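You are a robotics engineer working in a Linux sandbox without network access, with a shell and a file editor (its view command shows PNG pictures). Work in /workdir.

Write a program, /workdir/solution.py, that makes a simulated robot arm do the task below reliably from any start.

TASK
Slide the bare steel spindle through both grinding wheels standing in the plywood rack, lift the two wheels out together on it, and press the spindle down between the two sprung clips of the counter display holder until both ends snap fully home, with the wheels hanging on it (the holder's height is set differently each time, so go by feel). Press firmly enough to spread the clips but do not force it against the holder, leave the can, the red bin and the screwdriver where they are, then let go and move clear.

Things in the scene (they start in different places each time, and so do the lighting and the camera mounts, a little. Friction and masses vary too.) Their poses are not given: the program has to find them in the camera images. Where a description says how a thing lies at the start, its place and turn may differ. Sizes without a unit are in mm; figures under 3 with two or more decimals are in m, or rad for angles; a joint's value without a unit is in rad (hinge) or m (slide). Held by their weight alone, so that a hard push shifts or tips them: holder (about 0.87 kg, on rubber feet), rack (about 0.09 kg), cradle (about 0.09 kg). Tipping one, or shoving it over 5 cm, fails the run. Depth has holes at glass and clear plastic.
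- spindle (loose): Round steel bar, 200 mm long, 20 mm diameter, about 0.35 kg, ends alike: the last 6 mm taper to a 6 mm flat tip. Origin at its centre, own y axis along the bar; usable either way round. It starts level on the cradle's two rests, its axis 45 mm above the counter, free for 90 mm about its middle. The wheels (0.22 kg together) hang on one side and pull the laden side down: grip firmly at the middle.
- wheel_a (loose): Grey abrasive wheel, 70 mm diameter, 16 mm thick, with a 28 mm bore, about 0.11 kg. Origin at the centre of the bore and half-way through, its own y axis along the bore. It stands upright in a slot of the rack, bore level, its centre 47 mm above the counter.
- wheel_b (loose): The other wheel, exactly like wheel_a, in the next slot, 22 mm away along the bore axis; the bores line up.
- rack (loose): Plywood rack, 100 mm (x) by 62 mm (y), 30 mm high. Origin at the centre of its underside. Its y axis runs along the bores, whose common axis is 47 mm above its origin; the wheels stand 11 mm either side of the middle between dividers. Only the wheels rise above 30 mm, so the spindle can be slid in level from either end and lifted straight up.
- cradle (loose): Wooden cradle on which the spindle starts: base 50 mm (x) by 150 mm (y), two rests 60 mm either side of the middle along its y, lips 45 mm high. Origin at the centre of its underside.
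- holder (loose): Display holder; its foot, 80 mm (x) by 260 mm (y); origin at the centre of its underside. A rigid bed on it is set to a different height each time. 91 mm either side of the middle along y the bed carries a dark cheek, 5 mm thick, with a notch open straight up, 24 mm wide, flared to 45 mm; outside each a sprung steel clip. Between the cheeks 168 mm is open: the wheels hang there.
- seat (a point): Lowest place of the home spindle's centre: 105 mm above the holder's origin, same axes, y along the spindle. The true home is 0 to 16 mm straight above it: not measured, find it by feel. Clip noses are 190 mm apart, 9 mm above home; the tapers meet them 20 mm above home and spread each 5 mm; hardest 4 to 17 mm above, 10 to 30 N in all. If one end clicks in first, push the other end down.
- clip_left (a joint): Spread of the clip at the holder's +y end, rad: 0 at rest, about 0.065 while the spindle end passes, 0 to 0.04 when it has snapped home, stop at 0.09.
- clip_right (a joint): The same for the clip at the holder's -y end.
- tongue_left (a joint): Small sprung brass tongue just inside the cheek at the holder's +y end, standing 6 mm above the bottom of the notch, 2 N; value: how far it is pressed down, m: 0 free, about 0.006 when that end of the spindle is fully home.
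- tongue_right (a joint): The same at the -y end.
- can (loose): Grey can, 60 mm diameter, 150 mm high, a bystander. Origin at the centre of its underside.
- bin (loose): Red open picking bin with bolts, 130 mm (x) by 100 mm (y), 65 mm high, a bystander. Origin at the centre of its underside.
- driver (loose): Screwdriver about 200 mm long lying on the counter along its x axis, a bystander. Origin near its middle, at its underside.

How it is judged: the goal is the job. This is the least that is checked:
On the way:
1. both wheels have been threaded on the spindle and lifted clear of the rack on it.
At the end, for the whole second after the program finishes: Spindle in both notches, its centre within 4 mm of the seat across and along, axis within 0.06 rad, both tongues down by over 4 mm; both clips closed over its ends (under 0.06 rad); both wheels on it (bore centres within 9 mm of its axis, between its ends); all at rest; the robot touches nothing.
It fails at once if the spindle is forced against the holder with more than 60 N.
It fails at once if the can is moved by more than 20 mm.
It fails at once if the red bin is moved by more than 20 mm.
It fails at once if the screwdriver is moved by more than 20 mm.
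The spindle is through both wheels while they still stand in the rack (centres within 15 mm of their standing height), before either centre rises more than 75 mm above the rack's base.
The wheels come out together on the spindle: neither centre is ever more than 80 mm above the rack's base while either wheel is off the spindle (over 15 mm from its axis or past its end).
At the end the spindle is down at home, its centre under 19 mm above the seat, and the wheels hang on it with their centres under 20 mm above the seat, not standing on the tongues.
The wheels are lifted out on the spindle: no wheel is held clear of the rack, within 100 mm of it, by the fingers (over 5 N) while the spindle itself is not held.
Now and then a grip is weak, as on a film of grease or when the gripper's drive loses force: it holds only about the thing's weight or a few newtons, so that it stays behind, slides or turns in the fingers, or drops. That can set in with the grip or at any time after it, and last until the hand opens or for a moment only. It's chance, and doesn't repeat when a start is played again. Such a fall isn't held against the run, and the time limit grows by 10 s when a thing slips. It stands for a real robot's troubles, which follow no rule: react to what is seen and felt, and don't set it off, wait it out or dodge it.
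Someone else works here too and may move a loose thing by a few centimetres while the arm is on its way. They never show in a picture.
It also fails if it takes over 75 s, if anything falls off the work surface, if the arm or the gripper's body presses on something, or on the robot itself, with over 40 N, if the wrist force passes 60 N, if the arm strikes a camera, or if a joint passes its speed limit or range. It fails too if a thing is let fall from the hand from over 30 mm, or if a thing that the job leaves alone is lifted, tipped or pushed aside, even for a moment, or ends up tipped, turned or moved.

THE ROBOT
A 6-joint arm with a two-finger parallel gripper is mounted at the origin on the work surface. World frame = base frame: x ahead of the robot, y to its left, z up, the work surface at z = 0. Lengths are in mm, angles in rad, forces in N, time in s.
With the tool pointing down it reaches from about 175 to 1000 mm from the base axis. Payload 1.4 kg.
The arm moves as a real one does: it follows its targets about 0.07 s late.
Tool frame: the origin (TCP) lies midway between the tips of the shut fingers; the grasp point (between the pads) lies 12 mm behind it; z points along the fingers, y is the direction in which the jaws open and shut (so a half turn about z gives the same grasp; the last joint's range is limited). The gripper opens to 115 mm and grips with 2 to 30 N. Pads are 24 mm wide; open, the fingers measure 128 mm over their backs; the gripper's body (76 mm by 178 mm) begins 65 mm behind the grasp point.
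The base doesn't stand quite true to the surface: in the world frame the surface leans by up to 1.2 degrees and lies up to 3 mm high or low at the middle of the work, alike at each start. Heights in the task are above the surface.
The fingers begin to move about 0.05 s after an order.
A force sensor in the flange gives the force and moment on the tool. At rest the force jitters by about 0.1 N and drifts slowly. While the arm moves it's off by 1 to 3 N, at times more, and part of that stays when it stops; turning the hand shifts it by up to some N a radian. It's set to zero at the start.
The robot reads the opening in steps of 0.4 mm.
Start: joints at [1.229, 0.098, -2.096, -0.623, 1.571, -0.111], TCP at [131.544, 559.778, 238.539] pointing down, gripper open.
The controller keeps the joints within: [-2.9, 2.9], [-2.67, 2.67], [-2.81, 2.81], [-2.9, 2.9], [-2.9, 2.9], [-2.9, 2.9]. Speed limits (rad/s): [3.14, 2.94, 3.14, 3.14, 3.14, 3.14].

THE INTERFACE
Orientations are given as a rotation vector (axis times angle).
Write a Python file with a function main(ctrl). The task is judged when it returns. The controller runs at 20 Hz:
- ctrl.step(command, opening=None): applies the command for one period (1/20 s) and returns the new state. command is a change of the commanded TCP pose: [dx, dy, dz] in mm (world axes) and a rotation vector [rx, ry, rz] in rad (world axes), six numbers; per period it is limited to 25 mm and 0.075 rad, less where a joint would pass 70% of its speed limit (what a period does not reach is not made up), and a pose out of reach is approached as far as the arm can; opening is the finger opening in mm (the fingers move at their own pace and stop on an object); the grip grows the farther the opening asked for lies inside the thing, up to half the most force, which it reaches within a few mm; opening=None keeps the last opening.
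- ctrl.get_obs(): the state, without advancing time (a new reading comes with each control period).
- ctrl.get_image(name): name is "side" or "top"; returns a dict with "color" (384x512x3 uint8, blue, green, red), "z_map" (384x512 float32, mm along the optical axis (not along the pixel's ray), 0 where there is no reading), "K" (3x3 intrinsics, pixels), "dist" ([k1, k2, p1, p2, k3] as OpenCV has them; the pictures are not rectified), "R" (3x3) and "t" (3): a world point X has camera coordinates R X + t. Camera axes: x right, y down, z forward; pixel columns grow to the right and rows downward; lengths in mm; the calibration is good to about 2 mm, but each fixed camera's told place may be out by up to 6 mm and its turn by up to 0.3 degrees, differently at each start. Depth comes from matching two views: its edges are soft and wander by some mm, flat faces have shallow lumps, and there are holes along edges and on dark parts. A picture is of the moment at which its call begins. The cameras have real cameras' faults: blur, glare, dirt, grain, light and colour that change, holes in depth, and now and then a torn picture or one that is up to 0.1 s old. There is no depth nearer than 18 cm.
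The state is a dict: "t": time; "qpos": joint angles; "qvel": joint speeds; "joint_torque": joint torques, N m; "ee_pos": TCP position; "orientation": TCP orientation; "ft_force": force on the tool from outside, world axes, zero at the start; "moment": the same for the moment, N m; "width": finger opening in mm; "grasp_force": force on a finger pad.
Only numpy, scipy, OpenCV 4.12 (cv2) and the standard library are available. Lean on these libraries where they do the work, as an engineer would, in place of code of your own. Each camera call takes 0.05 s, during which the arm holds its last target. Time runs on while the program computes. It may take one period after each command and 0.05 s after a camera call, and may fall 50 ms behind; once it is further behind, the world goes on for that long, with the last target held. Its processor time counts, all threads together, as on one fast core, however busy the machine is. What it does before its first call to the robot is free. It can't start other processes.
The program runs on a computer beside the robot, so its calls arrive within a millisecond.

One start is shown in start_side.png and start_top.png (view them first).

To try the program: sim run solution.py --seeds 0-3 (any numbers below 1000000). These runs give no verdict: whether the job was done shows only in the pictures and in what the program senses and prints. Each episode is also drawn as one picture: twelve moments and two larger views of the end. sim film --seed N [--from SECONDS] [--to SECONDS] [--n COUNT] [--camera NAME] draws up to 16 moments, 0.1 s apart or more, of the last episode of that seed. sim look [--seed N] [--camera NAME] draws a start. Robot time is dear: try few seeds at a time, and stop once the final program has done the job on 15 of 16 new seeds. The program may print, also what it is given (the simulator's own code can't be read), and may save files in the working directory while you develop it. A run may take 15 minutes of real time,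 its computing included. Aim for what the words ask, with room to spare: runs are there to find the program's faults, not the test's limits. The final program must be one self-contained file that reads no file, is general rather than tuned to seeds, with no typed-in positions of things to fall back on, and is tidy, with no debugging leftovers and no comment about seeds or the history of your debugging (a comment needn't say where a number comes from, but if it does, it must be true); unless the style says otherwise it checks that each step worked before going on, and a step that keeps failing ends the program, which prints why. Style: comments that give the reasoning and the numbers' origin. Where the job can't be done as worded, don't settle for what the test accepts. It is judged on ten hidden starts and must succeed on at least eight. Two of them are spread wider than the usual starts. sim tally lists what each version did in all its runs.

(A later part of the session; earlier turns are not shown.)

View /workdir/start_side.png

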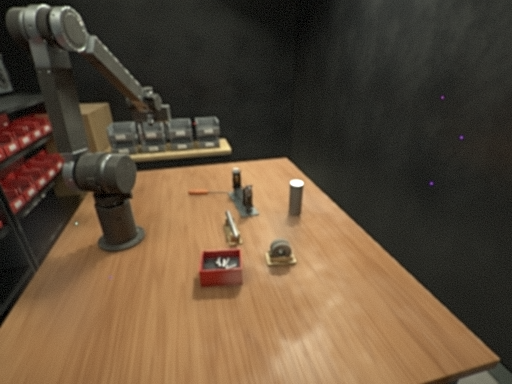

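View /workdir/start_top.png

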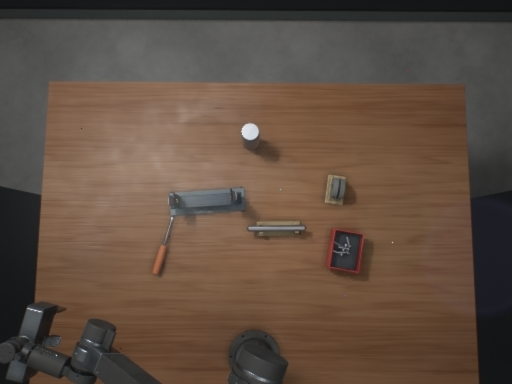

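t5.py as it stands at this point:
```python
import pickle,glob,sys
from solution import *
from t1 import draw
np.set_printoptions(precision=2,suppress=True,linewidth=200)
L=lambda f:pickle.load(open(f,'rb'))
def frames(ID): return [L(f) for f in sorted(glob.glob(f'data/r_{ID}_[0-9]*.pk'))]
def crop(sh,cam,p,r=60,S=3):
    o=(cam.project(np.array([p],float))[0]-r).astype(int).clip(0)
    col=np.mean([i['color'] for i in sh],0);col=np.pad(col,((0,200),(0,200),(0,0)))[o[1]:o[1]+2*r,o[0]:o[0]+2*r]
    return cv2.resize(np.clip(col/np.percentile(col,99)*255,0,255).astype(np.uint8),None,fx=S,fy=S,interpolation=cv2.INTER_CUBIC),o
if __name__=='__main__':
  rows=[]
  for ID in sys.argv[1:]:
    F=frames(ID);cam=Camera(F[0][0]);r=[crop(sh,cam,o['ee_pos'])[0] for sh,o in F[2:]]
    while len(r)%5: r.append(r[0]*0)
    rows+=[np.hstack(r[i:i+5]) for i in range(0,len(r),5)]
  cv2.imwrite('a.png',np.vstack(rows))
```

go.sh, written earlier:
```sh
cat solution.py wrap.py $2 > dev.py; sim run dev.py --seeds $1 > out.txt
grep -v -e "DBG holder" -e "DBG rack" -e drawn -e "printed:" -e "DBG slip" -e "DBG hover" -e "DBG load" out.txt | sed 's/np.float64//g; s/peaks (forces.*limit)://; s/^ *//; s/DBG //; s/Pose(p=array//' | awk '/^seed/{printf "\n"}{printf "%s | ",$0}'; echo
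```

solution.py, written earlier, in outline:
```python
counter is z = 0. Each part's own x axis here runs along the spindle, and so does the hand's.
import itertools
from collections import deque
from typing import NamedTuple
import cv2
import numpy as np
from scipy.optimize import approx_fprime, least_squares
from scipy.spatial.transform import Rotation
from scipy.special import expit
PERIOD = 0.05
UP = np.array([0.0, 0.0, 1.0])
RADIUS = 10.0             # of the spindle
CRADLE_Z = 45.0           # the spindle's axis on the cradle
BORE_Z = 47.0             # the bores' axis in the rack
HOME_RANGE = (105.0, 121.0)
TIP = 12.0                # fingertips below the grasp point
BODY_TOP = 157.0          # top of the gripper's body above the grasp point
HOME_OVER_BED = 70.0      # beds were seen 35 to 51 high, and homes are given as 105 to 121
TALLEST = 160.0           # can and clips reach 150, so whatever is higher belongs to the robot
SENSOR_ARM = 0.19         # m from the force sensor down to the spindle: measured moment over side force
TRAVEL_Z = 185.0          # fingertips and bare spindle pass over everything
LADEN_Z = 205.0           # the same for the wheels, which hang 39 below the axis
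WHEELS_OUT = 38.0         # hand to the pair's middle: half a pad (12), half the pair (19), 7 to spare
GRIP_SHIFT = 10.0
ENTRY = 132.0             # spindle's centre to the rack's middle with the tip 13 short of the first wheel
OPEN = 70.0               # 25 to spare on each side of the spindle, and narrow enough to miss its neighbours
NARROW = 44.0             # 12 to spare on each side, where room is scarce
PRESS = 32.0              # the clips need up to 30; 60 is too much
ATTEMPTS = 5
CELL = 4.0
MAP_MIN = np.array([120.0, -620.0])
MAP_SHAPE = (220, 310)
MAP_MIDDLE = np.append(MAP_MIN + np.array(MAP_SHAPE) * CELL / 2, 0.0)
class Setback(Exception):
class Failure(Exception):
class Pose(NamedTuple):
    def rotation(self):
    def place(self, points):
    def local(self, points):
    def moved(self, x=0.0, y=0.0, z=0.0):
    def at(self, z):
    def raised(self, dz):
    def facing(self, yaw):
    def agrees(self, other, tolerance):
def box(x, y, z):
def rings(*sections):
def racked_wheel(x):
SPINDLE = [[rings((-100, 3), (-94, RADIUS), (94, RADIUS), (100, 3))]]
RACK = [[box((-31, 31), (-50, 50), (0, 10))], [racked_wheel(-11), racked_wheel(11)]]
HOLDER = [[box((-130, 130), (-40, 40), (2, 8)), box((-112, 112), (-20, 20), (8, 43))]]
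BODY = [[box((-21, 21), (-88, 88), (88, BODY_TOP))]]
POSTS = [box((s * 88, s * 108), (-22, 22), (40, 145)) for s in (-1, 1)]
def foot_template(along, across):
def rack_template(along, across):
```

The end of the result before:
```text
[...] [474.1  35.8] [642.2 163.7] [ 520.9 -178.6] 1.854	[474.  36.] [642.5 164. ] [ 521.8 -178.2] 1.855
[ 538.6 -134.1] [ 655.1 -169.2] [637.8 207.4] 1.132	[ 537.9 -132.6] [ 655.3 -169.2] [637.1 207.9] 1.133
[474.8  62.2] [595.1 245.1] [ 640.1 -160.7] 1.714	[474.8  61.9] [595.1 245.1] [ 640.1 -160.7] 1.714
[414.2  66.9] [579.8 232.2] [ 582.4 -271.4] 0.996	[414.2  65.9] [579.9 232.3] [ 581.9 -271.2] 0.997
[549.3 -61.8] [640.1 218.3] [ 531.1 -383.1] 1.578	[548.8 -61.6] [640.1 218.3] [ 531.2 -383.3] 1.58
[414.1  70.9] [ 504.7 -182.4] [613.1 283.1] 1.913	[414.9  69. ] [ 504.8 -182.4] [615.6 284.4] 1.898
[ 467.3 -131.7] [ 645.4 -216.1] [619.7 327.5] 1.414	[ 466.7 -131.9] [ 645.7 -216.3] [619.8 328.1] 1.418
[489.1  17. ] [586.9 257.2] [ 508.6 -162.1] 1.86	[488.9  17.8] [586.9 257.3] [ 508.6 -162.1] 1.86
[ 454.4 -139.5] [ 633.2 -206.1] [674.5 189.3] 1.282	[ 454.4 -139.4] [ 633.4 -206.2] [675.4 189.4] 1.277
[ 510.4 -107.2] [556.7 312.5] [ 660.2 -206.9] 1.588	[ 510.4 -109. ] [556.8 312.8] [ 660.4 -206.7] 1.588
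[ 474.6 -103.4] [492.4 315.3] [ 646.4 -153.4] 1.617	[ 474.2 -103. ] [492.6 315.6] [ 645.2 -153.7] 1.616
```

```bash
cd /workdir; python3 - <<'E'
from t5 import *
F=frames(390491);cam=Camera(F[0][0]);rows=[];print(cam.lean,len(F))
for k in (0,-4):
    v=View(cam,F[k][0])
    if k==0: H=Fixture('h',View.plates,foot_template,HOLDER,POSTS);H.locate(v);h=H.pose
    col=np.mean([i['color'] for i in F[k][0]],0);col=np.clip((col/np.percentile(col[100:250,100:400],99))*255,0,255).astype(np.uint8);g=cv2.cvtColor(((v.grey+.2)*180).astype(np.uint8),8)
    o=(cam.project(h.p[None]+[0,0,50])[0]-[50,25]).astype(int);r=[]
    for c in(col,g):
        im=cv2.resize(c[o[1]:o[1]+50,o[0]:o[0]+100],None,fx=9,fy=9,interpolation=cv2.INTER_CUBIC);draw(im,cam,[[HOLDER[0][0]]],h.p,h.rotation,9,o,(0,255,0));draw(im,cam,[[box((s*84,s*88.5),(-8,8),(111,112)) for s in(-1,1)]],h.p,h.rotation,9,o,(0,0,255));r.append(im)
    rows.append(np.hstack(r))
cv2.imwrite('a.png',np.vstack(rows))
# body seen in depth against the robot's report, along world y
Ln=Rotation.from_rotvec(cam.lean)
for sh,o in F[1:]:
    R=Ln.inv()*Rotation.from_rotvec(o['orientation'])*Arm.TOOL;y,d,_=R.as_euler('ZYX')
    hd=Pose(Ln.inv().apply(o['ee_pos']-MAP_MIDDLE)+MAP_MIDDLE+[0,9.6,2]+R.apply([0,0,12]),y,-d);P=hd.local(View(cam,sh).points);m=(abs(P[:,2]-244)<5)&(np.hypot(P[:,0],P[:,1])<35)
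    print(hd.p.round(),round(y,2),round(d,2),hd.rotation.apply(P[m].mean(0))[:2],m.sum())
E
```

View /workdir/a.png

```text
[-0.01  0.    0.  ] 18
DBG h 0.94 None
[383. -10. 188.] 0.1 -0.0 [-2.85 -1.33] 189
[530. -19.  97.] -1.38 -0.0 [-4.29 -0.96] 166
[529. -19.  81.] -1.38 -0.0 [-4.37 -0.61] 160
[ 659. -247.  115.] -1.83 -0.0 [-4.65  3.78] 128
[ 659. -247.   49.] -1.83 -0.0 [-6.35  3.4 ] 104
[ 680. -166.   66.] -1.83 -0.0 [-4.76  2.38] 126
[521. 285. 207.] -1.37 -0.0 [-2.97 -6.5 ] 209
[521. 286. 160.] -1.37 -0.0 [-2.03 -7.02] 162
[521. 285. 206.] -1.37 -0.0 [-2.21 -6.15] 199
[592.   7. 206.] -1.37 0.15 [  3.38 -34.55] 199
[522. 285. 207.] -1.37 0.15 [  3.14 -40.39] 220
[521. 285. 161.] -1.37 0.15 [  2.47 -40.47] 180
[522. 285. 206.] -1.37 0.15 [  3.01 -40.98] 211
[591.   7. 206.] -1.37 0.33 [ 11.74 -73.19] 154
[522. 285. 209.] -1.37 0.33 [ 10.16 -78.55] 207
[521. 285. 162.] -1.37 0.33 [ 10.8  -78.84] 172
[178. 277. 205.] -1.37 -0.0 [ 0.07 -6.44] 243
```

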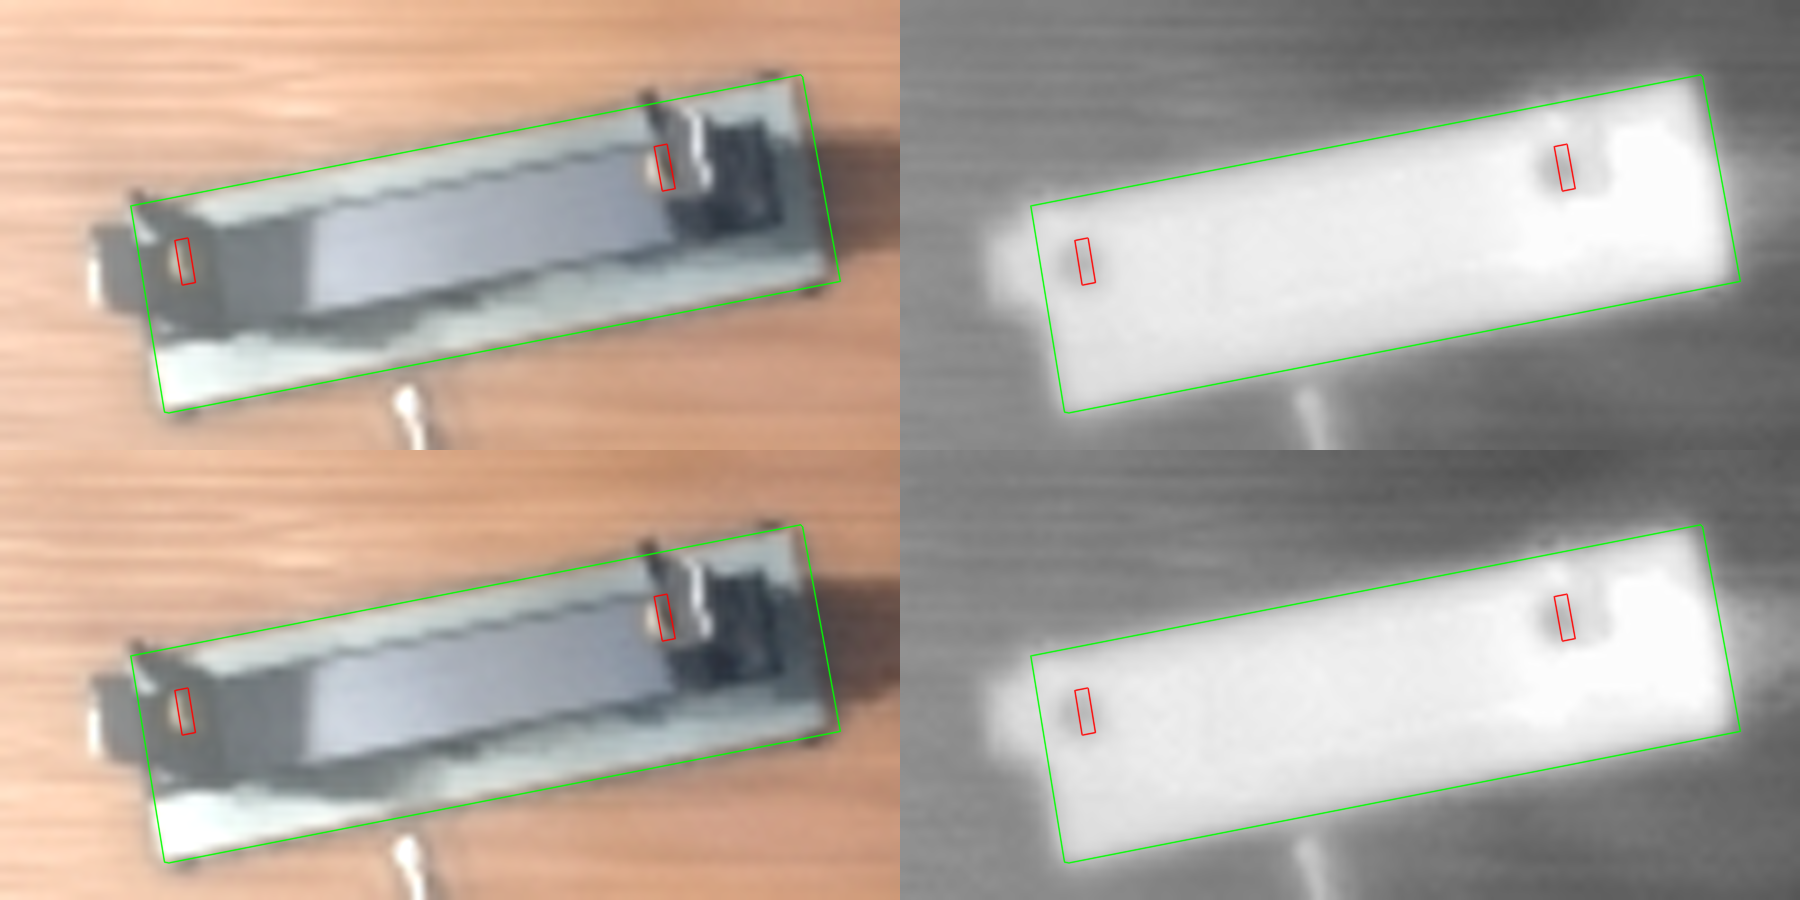

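```bash
cd /workdir; python3 - <<'E' | grep -v DBG
from t5 import *
for ID in (390491,342424,152715,515599):
    F=frames(ID);cam=Camera(F[0][0]);v=View(cam,F[0][0]);H=Fixture('h',View.plates,foot_template,HOLDER,POSTS);H.locate(v);h=H.pose
    P=h.local(v.points);bed=np.median(P[(abs(P[:,:2])<[60,12]).all(1),2]);m=(abs(P[:,1])<15)&(P[:,2]>bed+78)&(abs(P[:,0])<130)
    print(ID,h.p[1].round(),[np.median(P[m&(P[:,0]*s>0),0]).round(1) for s in(-1,1)])
E
rm data/r_*; bash go.sh 32,43-49 | cut -c1-520
```

```text
390491 276.0 [np.float64(-101.3), np.float64(100.9)]
342424 -162.0 [np.float64(-102.1), np.float64(101.4)]
152715 -165.0 [np.float64(-101.4), np.float64(99.7)]
515599 164.0 [np.float64(-106.1), np.float64(102.1)]

seed 32: ran (35.92 s, 1.67 s of it while the program computed) | {'wrist_N': 29.49, 'joint_speed': 0.42} | ID 897438 | reg [-0.   9.8  2.3] 0.81 116.2 | room 111 0 1 -1 [10.  -0.  -1.1] | meet 18.0 5.6 [ -7.9   1.  134. ] world y 275 7.9 | press 0.0 32 [ -7.4   1.8 115. ] | recentred [  0.4   1.2 -18.7] | felt [-1.9 -1.9] | survey ([523.5095099 , 274.8899822 , 119.21977995]), yaw=(1.7663684397219745), pitch=(0.05992815512120788)) [36. 44. 52. 60. 68.] True 15 [-2.  8.] | rims [np.int64(0), np.int64(0)] | Done: the
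seed 43: ran (35.06 s, 1.61 s of it while the program computed) | {'wrist_N': 31.9, 'joint_speed': 0.42} | ID 964772 | reg [-4.5  3.6  2.7] 0.82 115.4 | room 16 155 -1 -1 [ 9.9  0.  -1.2] | meet 18.3 5.1 [ 4.000e-01 -1.000e-01  1.335e+02] world y -256 0.4 | press 0.2 33 [  0.2  -1.2 114.2] | recentred [ -0.2  -1.4 -18.8] | felt [-1.5 -1.5] | survey ([ 539.07859995, -256.19507247,  117.3590027 ]), yaw=(1.5223410785419267), pitch=(-0.009999666686665238)) [-68. -60. -52. -44. -36. -28.] True 16 [3. 1.] | rims [np.int6
seed 44: ran (43.68 s, 1.98 s of it while the program computed) | {'wrist_N': 32.95, 'joint_speed': 0.45} | ID 44359 | reg [3.3 1.5 3. ] 0.78 109.1 | room 0 125 -1 1 [-10.1  -0.   -1. ] | room 0 125 -1 1 [-10.1  -0.   -1. ] | room 0 114 -1 1 [-10.1  -0.   -1. ] | meet 18.2 5.5 [  0.4   0.4 127. ] world y -227 -0.3 | press 0.1 34 [  0.8   0.9 107.7] | recentred [  0.3   0.6 -18.8] | felt [-1.2 -1.6] | survey ([ 581.76859658, -226.99717608,  112.06265963]), yaw=(1.6787225129762853), pitch=(-0.019997333973150535)) [-6
seed 45: ran (36.28 s, 1.53 s of it while the program computed) | {'wrist_N': 31.67, 'joint_speed': 0.51} | ID 914348 | reg [ 2.6 -5.9  3. ] 0.77 113.0 | room 156 107 1 -1 [ 9.9 -0.  -1.1] | meet 19.9 5.4 [  1.2   0.8 132.7] world y 332 -1.3 | press 1.2 32 [  0.4   0.9 112.7] | recentred [  0.6  -0.  -19.2] | felt [0.6 0.4] | survey ([517.86717761, 332.32801589, 114.03669669]), yaw=(1.5143798946863651), pitch=(0.0)) [28. 36. 44. 52. 60. 68.] True 16 [1. 1.] | rims [np.int64(0), np.int64(0)] | Done: the spindle is h
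seed 46: ran (34.35 s, 1.65 s of it while the program computed) | {'wrist_N': 31.21, 'joint_speed': 0.37} | ID 566902 | reg [-0.7 -4.7  3. ] 0.62 119.9 | room 43 39 1 1 [-10.3   0.   -1.2] | meet 19.0 5.3 [ -1.   -0.4 138.6] world y 224 -1.0 | press 0.7 32 [ -1.   -0.2 119.3] | recentred [ -0.1  -0.1 -18.9] | felt [-0.3 -0.6] | survey ([621.44587089, 223.93445056, 121.89631392]), yaw=(1.5767758753752974), pitch=(0.019997333973150535)) [28. 36. 44. 52. 60. 68.] True 16 [0. 4.] | rims [np.int64(0), np.int64(0)] | Don
seed 47: ran (39.57 s, 1.77 s of it while the program computed) | {'wrist_N': 30.46, 'joint_speed': 0.49} | ID 516582 | reg [2.4 5.5 3. ] 0.8 120.4 | room 13 110 -1 1 [-10.1  -0.   -1.2] | meet 19.9 5.9 [ -1.5   0.4 140. ] world y -311 1.5 | press 1.9 32 [ -1.1   0.7 120.9] | recentred [  0.2   0.7 -18.6] | felt [0.5 0.2] | survey ([ 536.96790235, -310.65681565,  124.35061264]), yaw=(1.5804384204185602), pitch=(-0.0299910048568779)) [-68. -60. -52. -44. -36. -28.] True 16 [7. 1.] | rims [np.int64(0), np.int64(0)] |
seed 48: ran (39.21 s, 1.71 s of it while the program computed) | {'wrist_N': 30.5, 'joint_speed': 0.38}; upsets: ['holder was moved 16 mm at 19.1 s'] | ID 75669 | reg [ 4.5 -3.6  2.2] 0.78 115.5 | room 24 164 -1 -1 [10.   0.  -1.1] | meet 21.9 5.1 [  0.7  -0.9 137.2] world y -302 0.8 | press 3.2 33 [ -0.2  -1.6 117.1] | recentred [  0.6  -0.5 -19.3] | felt [-1.2 -1.2] | survey ([ 557.45575911, -301.72122502,  117.49543629]), yaw=(1.7309448411877857), pitch=(0.009999666686665238)) [-68. -60. -52. -44. -36. -28.] Tr
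seed 49: ran (38.53 s, 1.68 s of it while the program computed) | {'wrist_N': 31.69, 'joint_speed': 0.39}; upsets: ['holder was moved 26 mm at 18.9 s'] | ID 607802 | reg [-0.6 -0.6  3. ] 0.81 117.1 | room 166 34 1 1 [-10.1   0.   -1.1] | meet 16.8 5.5 [  0.5  -1.3 133.7] world y 371 0.5 | press -1.3 34 [  0.9   0.4 114.3] | recentred [  0.3   1.6 -19. ] | felt [-2.5 -2.4] | survey ([515.34159252, 370.54763898, 118.0517576 ]), yaw=(1.578234727237446), pitch=(-0.009999666686665238)) [28. 36. 44. 52. 60. 68.] True 16
```

```bash
cd /workdir; grep -A30 "^seed 44" out.txt | grep -e rack -e room -e slip; grep -c Done out.txt; python3 t5.py 44359; sim tally | tail -5
```

View /workdir/a.png

```text
    DBG rack 1.0 None
    DBG rack 1.0 (array([ 0.7, -0.8,  0. ]), np.float64(-0.002))
    DBG slip? [np.float64(1.7), np.float64(2.7)]
    DBG rack 0.87 (array([-1. ,  2.7,  0. ]), np.float64(0.111))
    DBG slip? [np.float64(2.0), np.float64(4.8)]
    DBG room 0 125 -1 1 [-10.1  -0.   -1. ]
    DBG slip? [np.float64(1.6), np.float64(0.4)]
    DBG rack 0.84 (array([ 0.6, -2.1,  0. ]), np.float64(-0.124))
    DBG rack 0.87 (array([-0.6,  1.6,  0. ]), np.float64(0.116))
    DBG slip? [np.float64(2.2), np.float64(4.0)]
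    DBG room 0 125 -1 1 [-10.1  -0.   -1. ]
    DBG slip? [np.float64(1.4), np.float64(2.2)]
    DBG rack 0.87 (array([ 1.2, -4.3,  0. ]), np.float64(-0.176))
    DBG rack 0.89 (array([-0.7,  3.2,  0. ]), np.float64(0.086))
    DBG slip? [np.float64(1.0), np.float64(1.9)]
    DBG room 0 114 -1 1 [-10.1  -0.   -1. ]
    DBG slip? [np.float64(3.0), np.float64(2.7)]
    DBG rack 0.85 (array([-0.5, -0.6,  0. ]), np.float64(-0.028))
    DBG slip? [np.float64(0.9)]
8
version 23, dev.py: 1 runs, on seeds 32; peak wrist force 33 N, highest fall 1 mm, largest shift of a thing to be left alone 0 mm
version 24, dev.py: 1 runs, on seeds 41; peak wrist force 30 N, highest fall 29 mm, largest shift of a thing to be left alone 0 mm
version 25, dev.py: 1 runs, on seeds 42; peak wrist force 34 N, highest fall 5 mm, largest shift of a thing to be left alone 2 mm
version 26, dev.py: 8 runs, on seeds 32,43-49; peak wrist force 33 N, highest fall 1 mm, largest shift of a thing to be left alone 2 mm
The program as it stands hasn't run.
```

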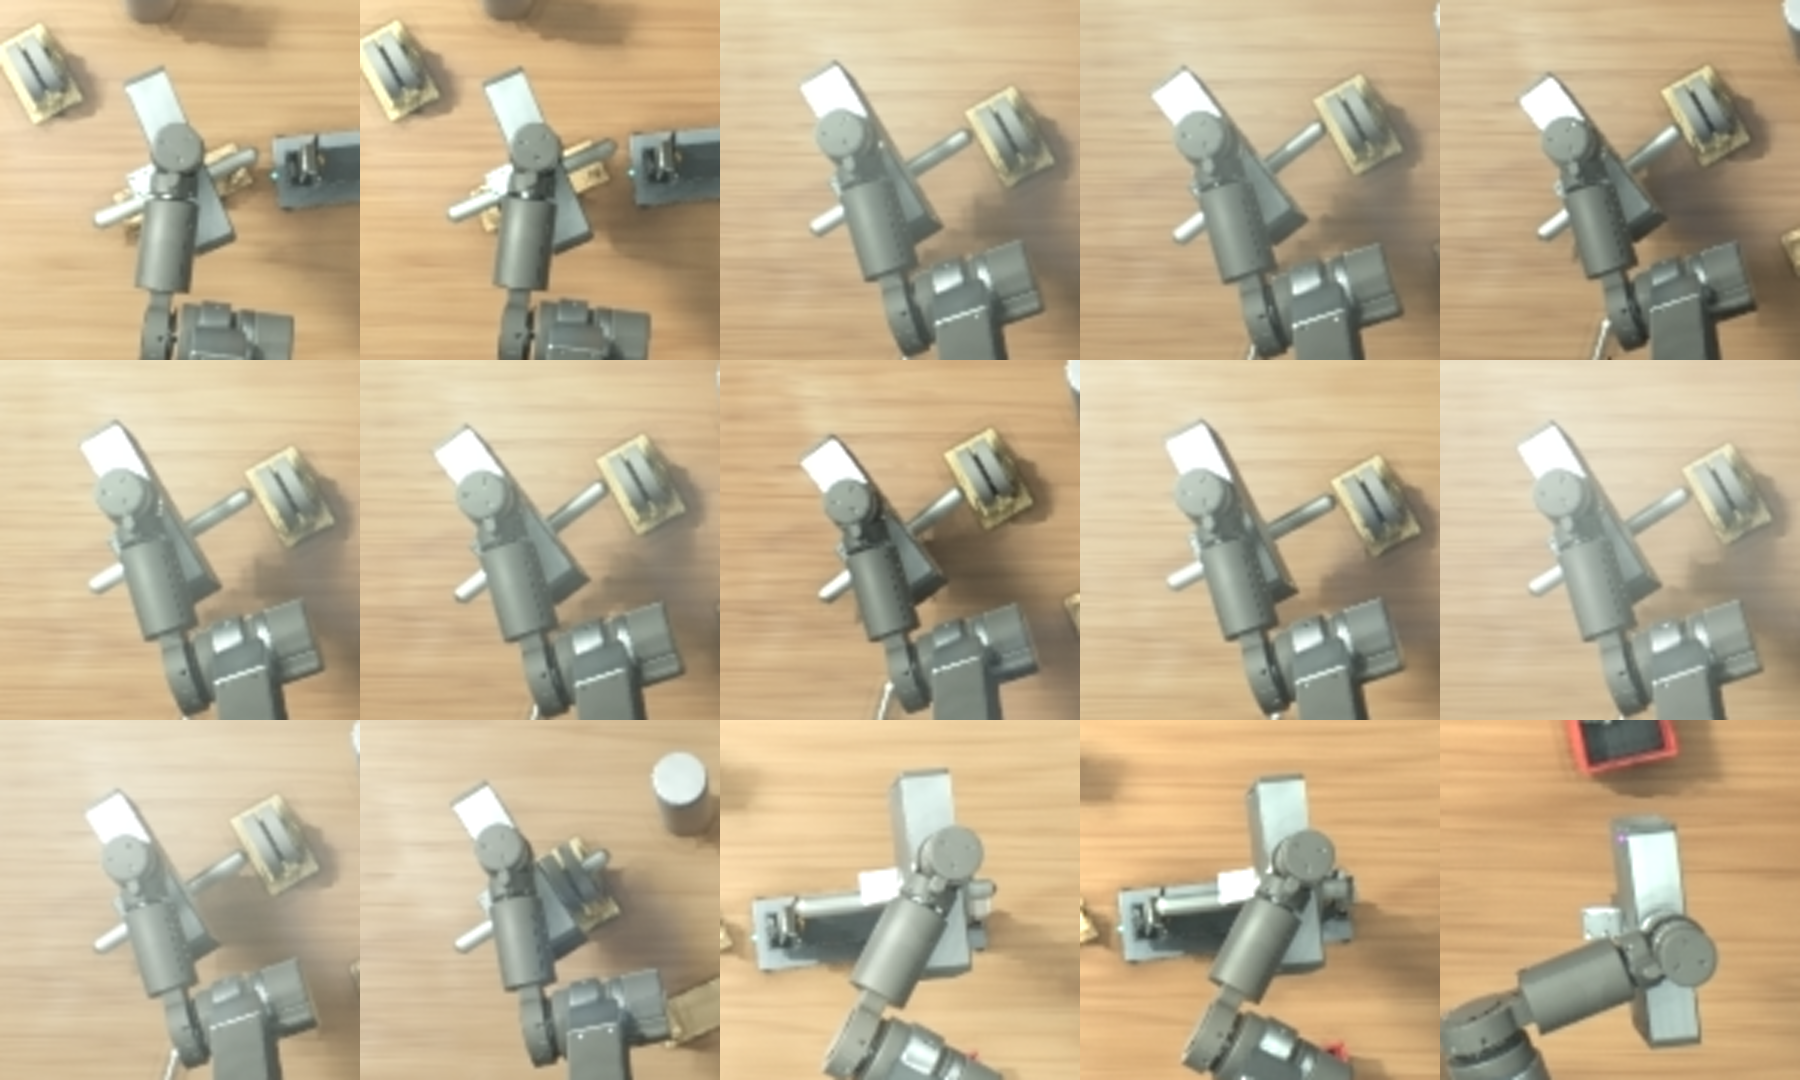

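```bash
cd /workdir; sim tally | cut -c1-170; grep -e "^seed" -e upsets out.txt | head -16; cat > t13.py <<'E'
from t5 import *
import solution
def run(fitf):
  for f in sorted(glob.glob('data/r_*_log.pk')):
    ID=f.split('_')[1];F=frames(ID);cam=Camera(F[0][0]);log=L(f);tl=[o['t'] for t,o,_ in log if 'lift_from' in t][0];out=[];p0=None
    for sh,o in F:
        if o['t']>tl: break
        v=View(cam,sh);r=search(v.heights,rack_template,p0)
        if r is None: continue
        p,s=fitf(v,r)
        if p0 is None:p0=p
        if s>.6: out.append([*p0.local(p.p)[:2],np.degrees(p.facing(p0.yaw).yaw-p0.yaw)])
    out=np.array(out);print(ID,p0.p[:2],np.degrees(p0.yaw).round(1),len(out),'sd',out.std(0),'max',abs(out).max(0))
if __name__=='__main__': run(lambda v,r:v.fit(RACK,r))
E
python3 t13.py
```

```text
versions 1-14: 58 runs
version 15, dev.py: 1 runs, on seeds 32; peak wrist force 30 N, highest fall 1 mm, largest shift of a thing to be left alone 1 mm
version 16, dev.py: 1 runs, on seeds 33; peak wrist force 31 N, highest fall 1 mm, largest shift of a thing to be left alone 1 mm
version 17, dev.py: 1 runs, on seeds 34; peak wrist force 31 N, highest fall 1 mm, largest shift of a thing to be left alone 0 mm
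version 18, dev.py: 2 runs, on seeds 35-36; peak wrist force 31 N, highest fall 140 mm, largest shift of a thing to be left alone 31 mm
version 19, dev.py: 2 runs, on seeds 37-38; peak wrist force 33 N, highest fall 120 mm, largest shift of a thing to be left alone 1 mm
version 20, dev.py: 2 runs, on seeds 39-40; peak wrist force 30 N, highest fall 54 mm, largest shift of a thing to be left alone 3 mm
version 21, dev.py: 1 runs, on seeds 41; peak wrist force 31 N, highest fall 29 mm, largest shift of a thing to be left alone 0 mm
version 22, dev.py: 1 runs, on seeds 35; peak wrist force 32 N, highest fall 140 mm, largest shift of a thing to be left alone 1 mm
version 23, dev.py: 1 runs, on seeds 32; peak wrist force 33 N, highest fall 1 mm, largest shift of a thing to be left alone 0 mm
version 24, dev.py: 1 runs, on seeds 41; peak wrist force 30 N, highest fall 29 mm, largest shift of a thing to be left alone 0 mm
version 25, dev.py: 1 runs, on seeds 42; peak wrist force 34 N, highest fall 5 mm, largest shift of a thing to be left alone 2 mm
version 26, dev.py: 8 runs, on seeds 32,43-49; peak wrist force 33 N, highest fall 1 mm, largest shift of a thing to be left alone 2 mm
The program as it stands hasn't run.
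seed 32: ran (35.92 s, 1.67 s of it while the program computed)
seed 43: ran (35.06 s, 1.61 s of it while the program computed)
seed 44: ran (43.68 s, 1.98 s of it while the program computed)
seed 45: ran (36.28 s, 1.53 s of it while the program computed)
seed 46: ran (34.35 s, 1.65 s of it while the program computed)
seed 47: ran (39.57 s, 1.77 s of it while the program computed)
seed 48: ran (39.21 s, 1.71 s of it while the program computed)
  peaks (forces smoothed over 0.04 s; joint_speed as a share of its limit): {'wrist_N': 30.5, 'joint_speed': 0.38}; upsets: ['holder was moved 16 mm at 19.1 s']
seed 49: ran (38.53 s, 1.68 s of it while the program computed)
  peaks (forces smoothed over 0.04 s; joint_speed as a share of its limit): {'wrist_N': 31.69, 'joint_speed': 0.39}; upsets: ['holder was moved 26 mm at 18.9 s']
seed 32 drawn, picture: /workdir/pics/film_80_32.png
seed 43 drawn, picture: /workdir/pics/film_80_43.png
seed 44 drawn, picture: /workdir/pics/film_80_44.png
seed 45 drawn, picture: /workdir/pics/film_80_45.png
seed 46 drawn, picture: /workdir/pics/film_80_46.png
seed 47 drawn, picture: /workdir/pics/film_80_47.png
44359 [680.24 171.81] 122.8 13 sd [0.72 1.28 3.61] max [1.71 2.6  7.59]
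516582 [561.97 169.63] 47.5 5 sd [0.15 0.05 0.02] max [0.2  0.13 0.03]
566902 [ 501.09 -265.06] 72.9 6 sd [0.21 0.2  0.12] max [0.55 0.55 0.27]
607802 [ 579.24 -139.33] 99.4 6 sd [0.13 0.4  0.22] max [0.29 0.92 0.55]
75669 [513.26 224.91] 76.8 6 sd [0.58 0.52 0.51] max [1.83 1.42 1.33]
897438 [ 689.89 -129.35] 74.9 6 sd [0.24 0.1  0.19] max [0.66 0.22 0.48]
914348 [ 559.97 -364.67] 111.1 6 sd [0.35 0.27 0.42] max [0.73 0.66 0.76]
964772 [513.55 254.94] 88.7 6 sd [0.22 0.59 0.35] max [0.5  1.53 0.92]
```

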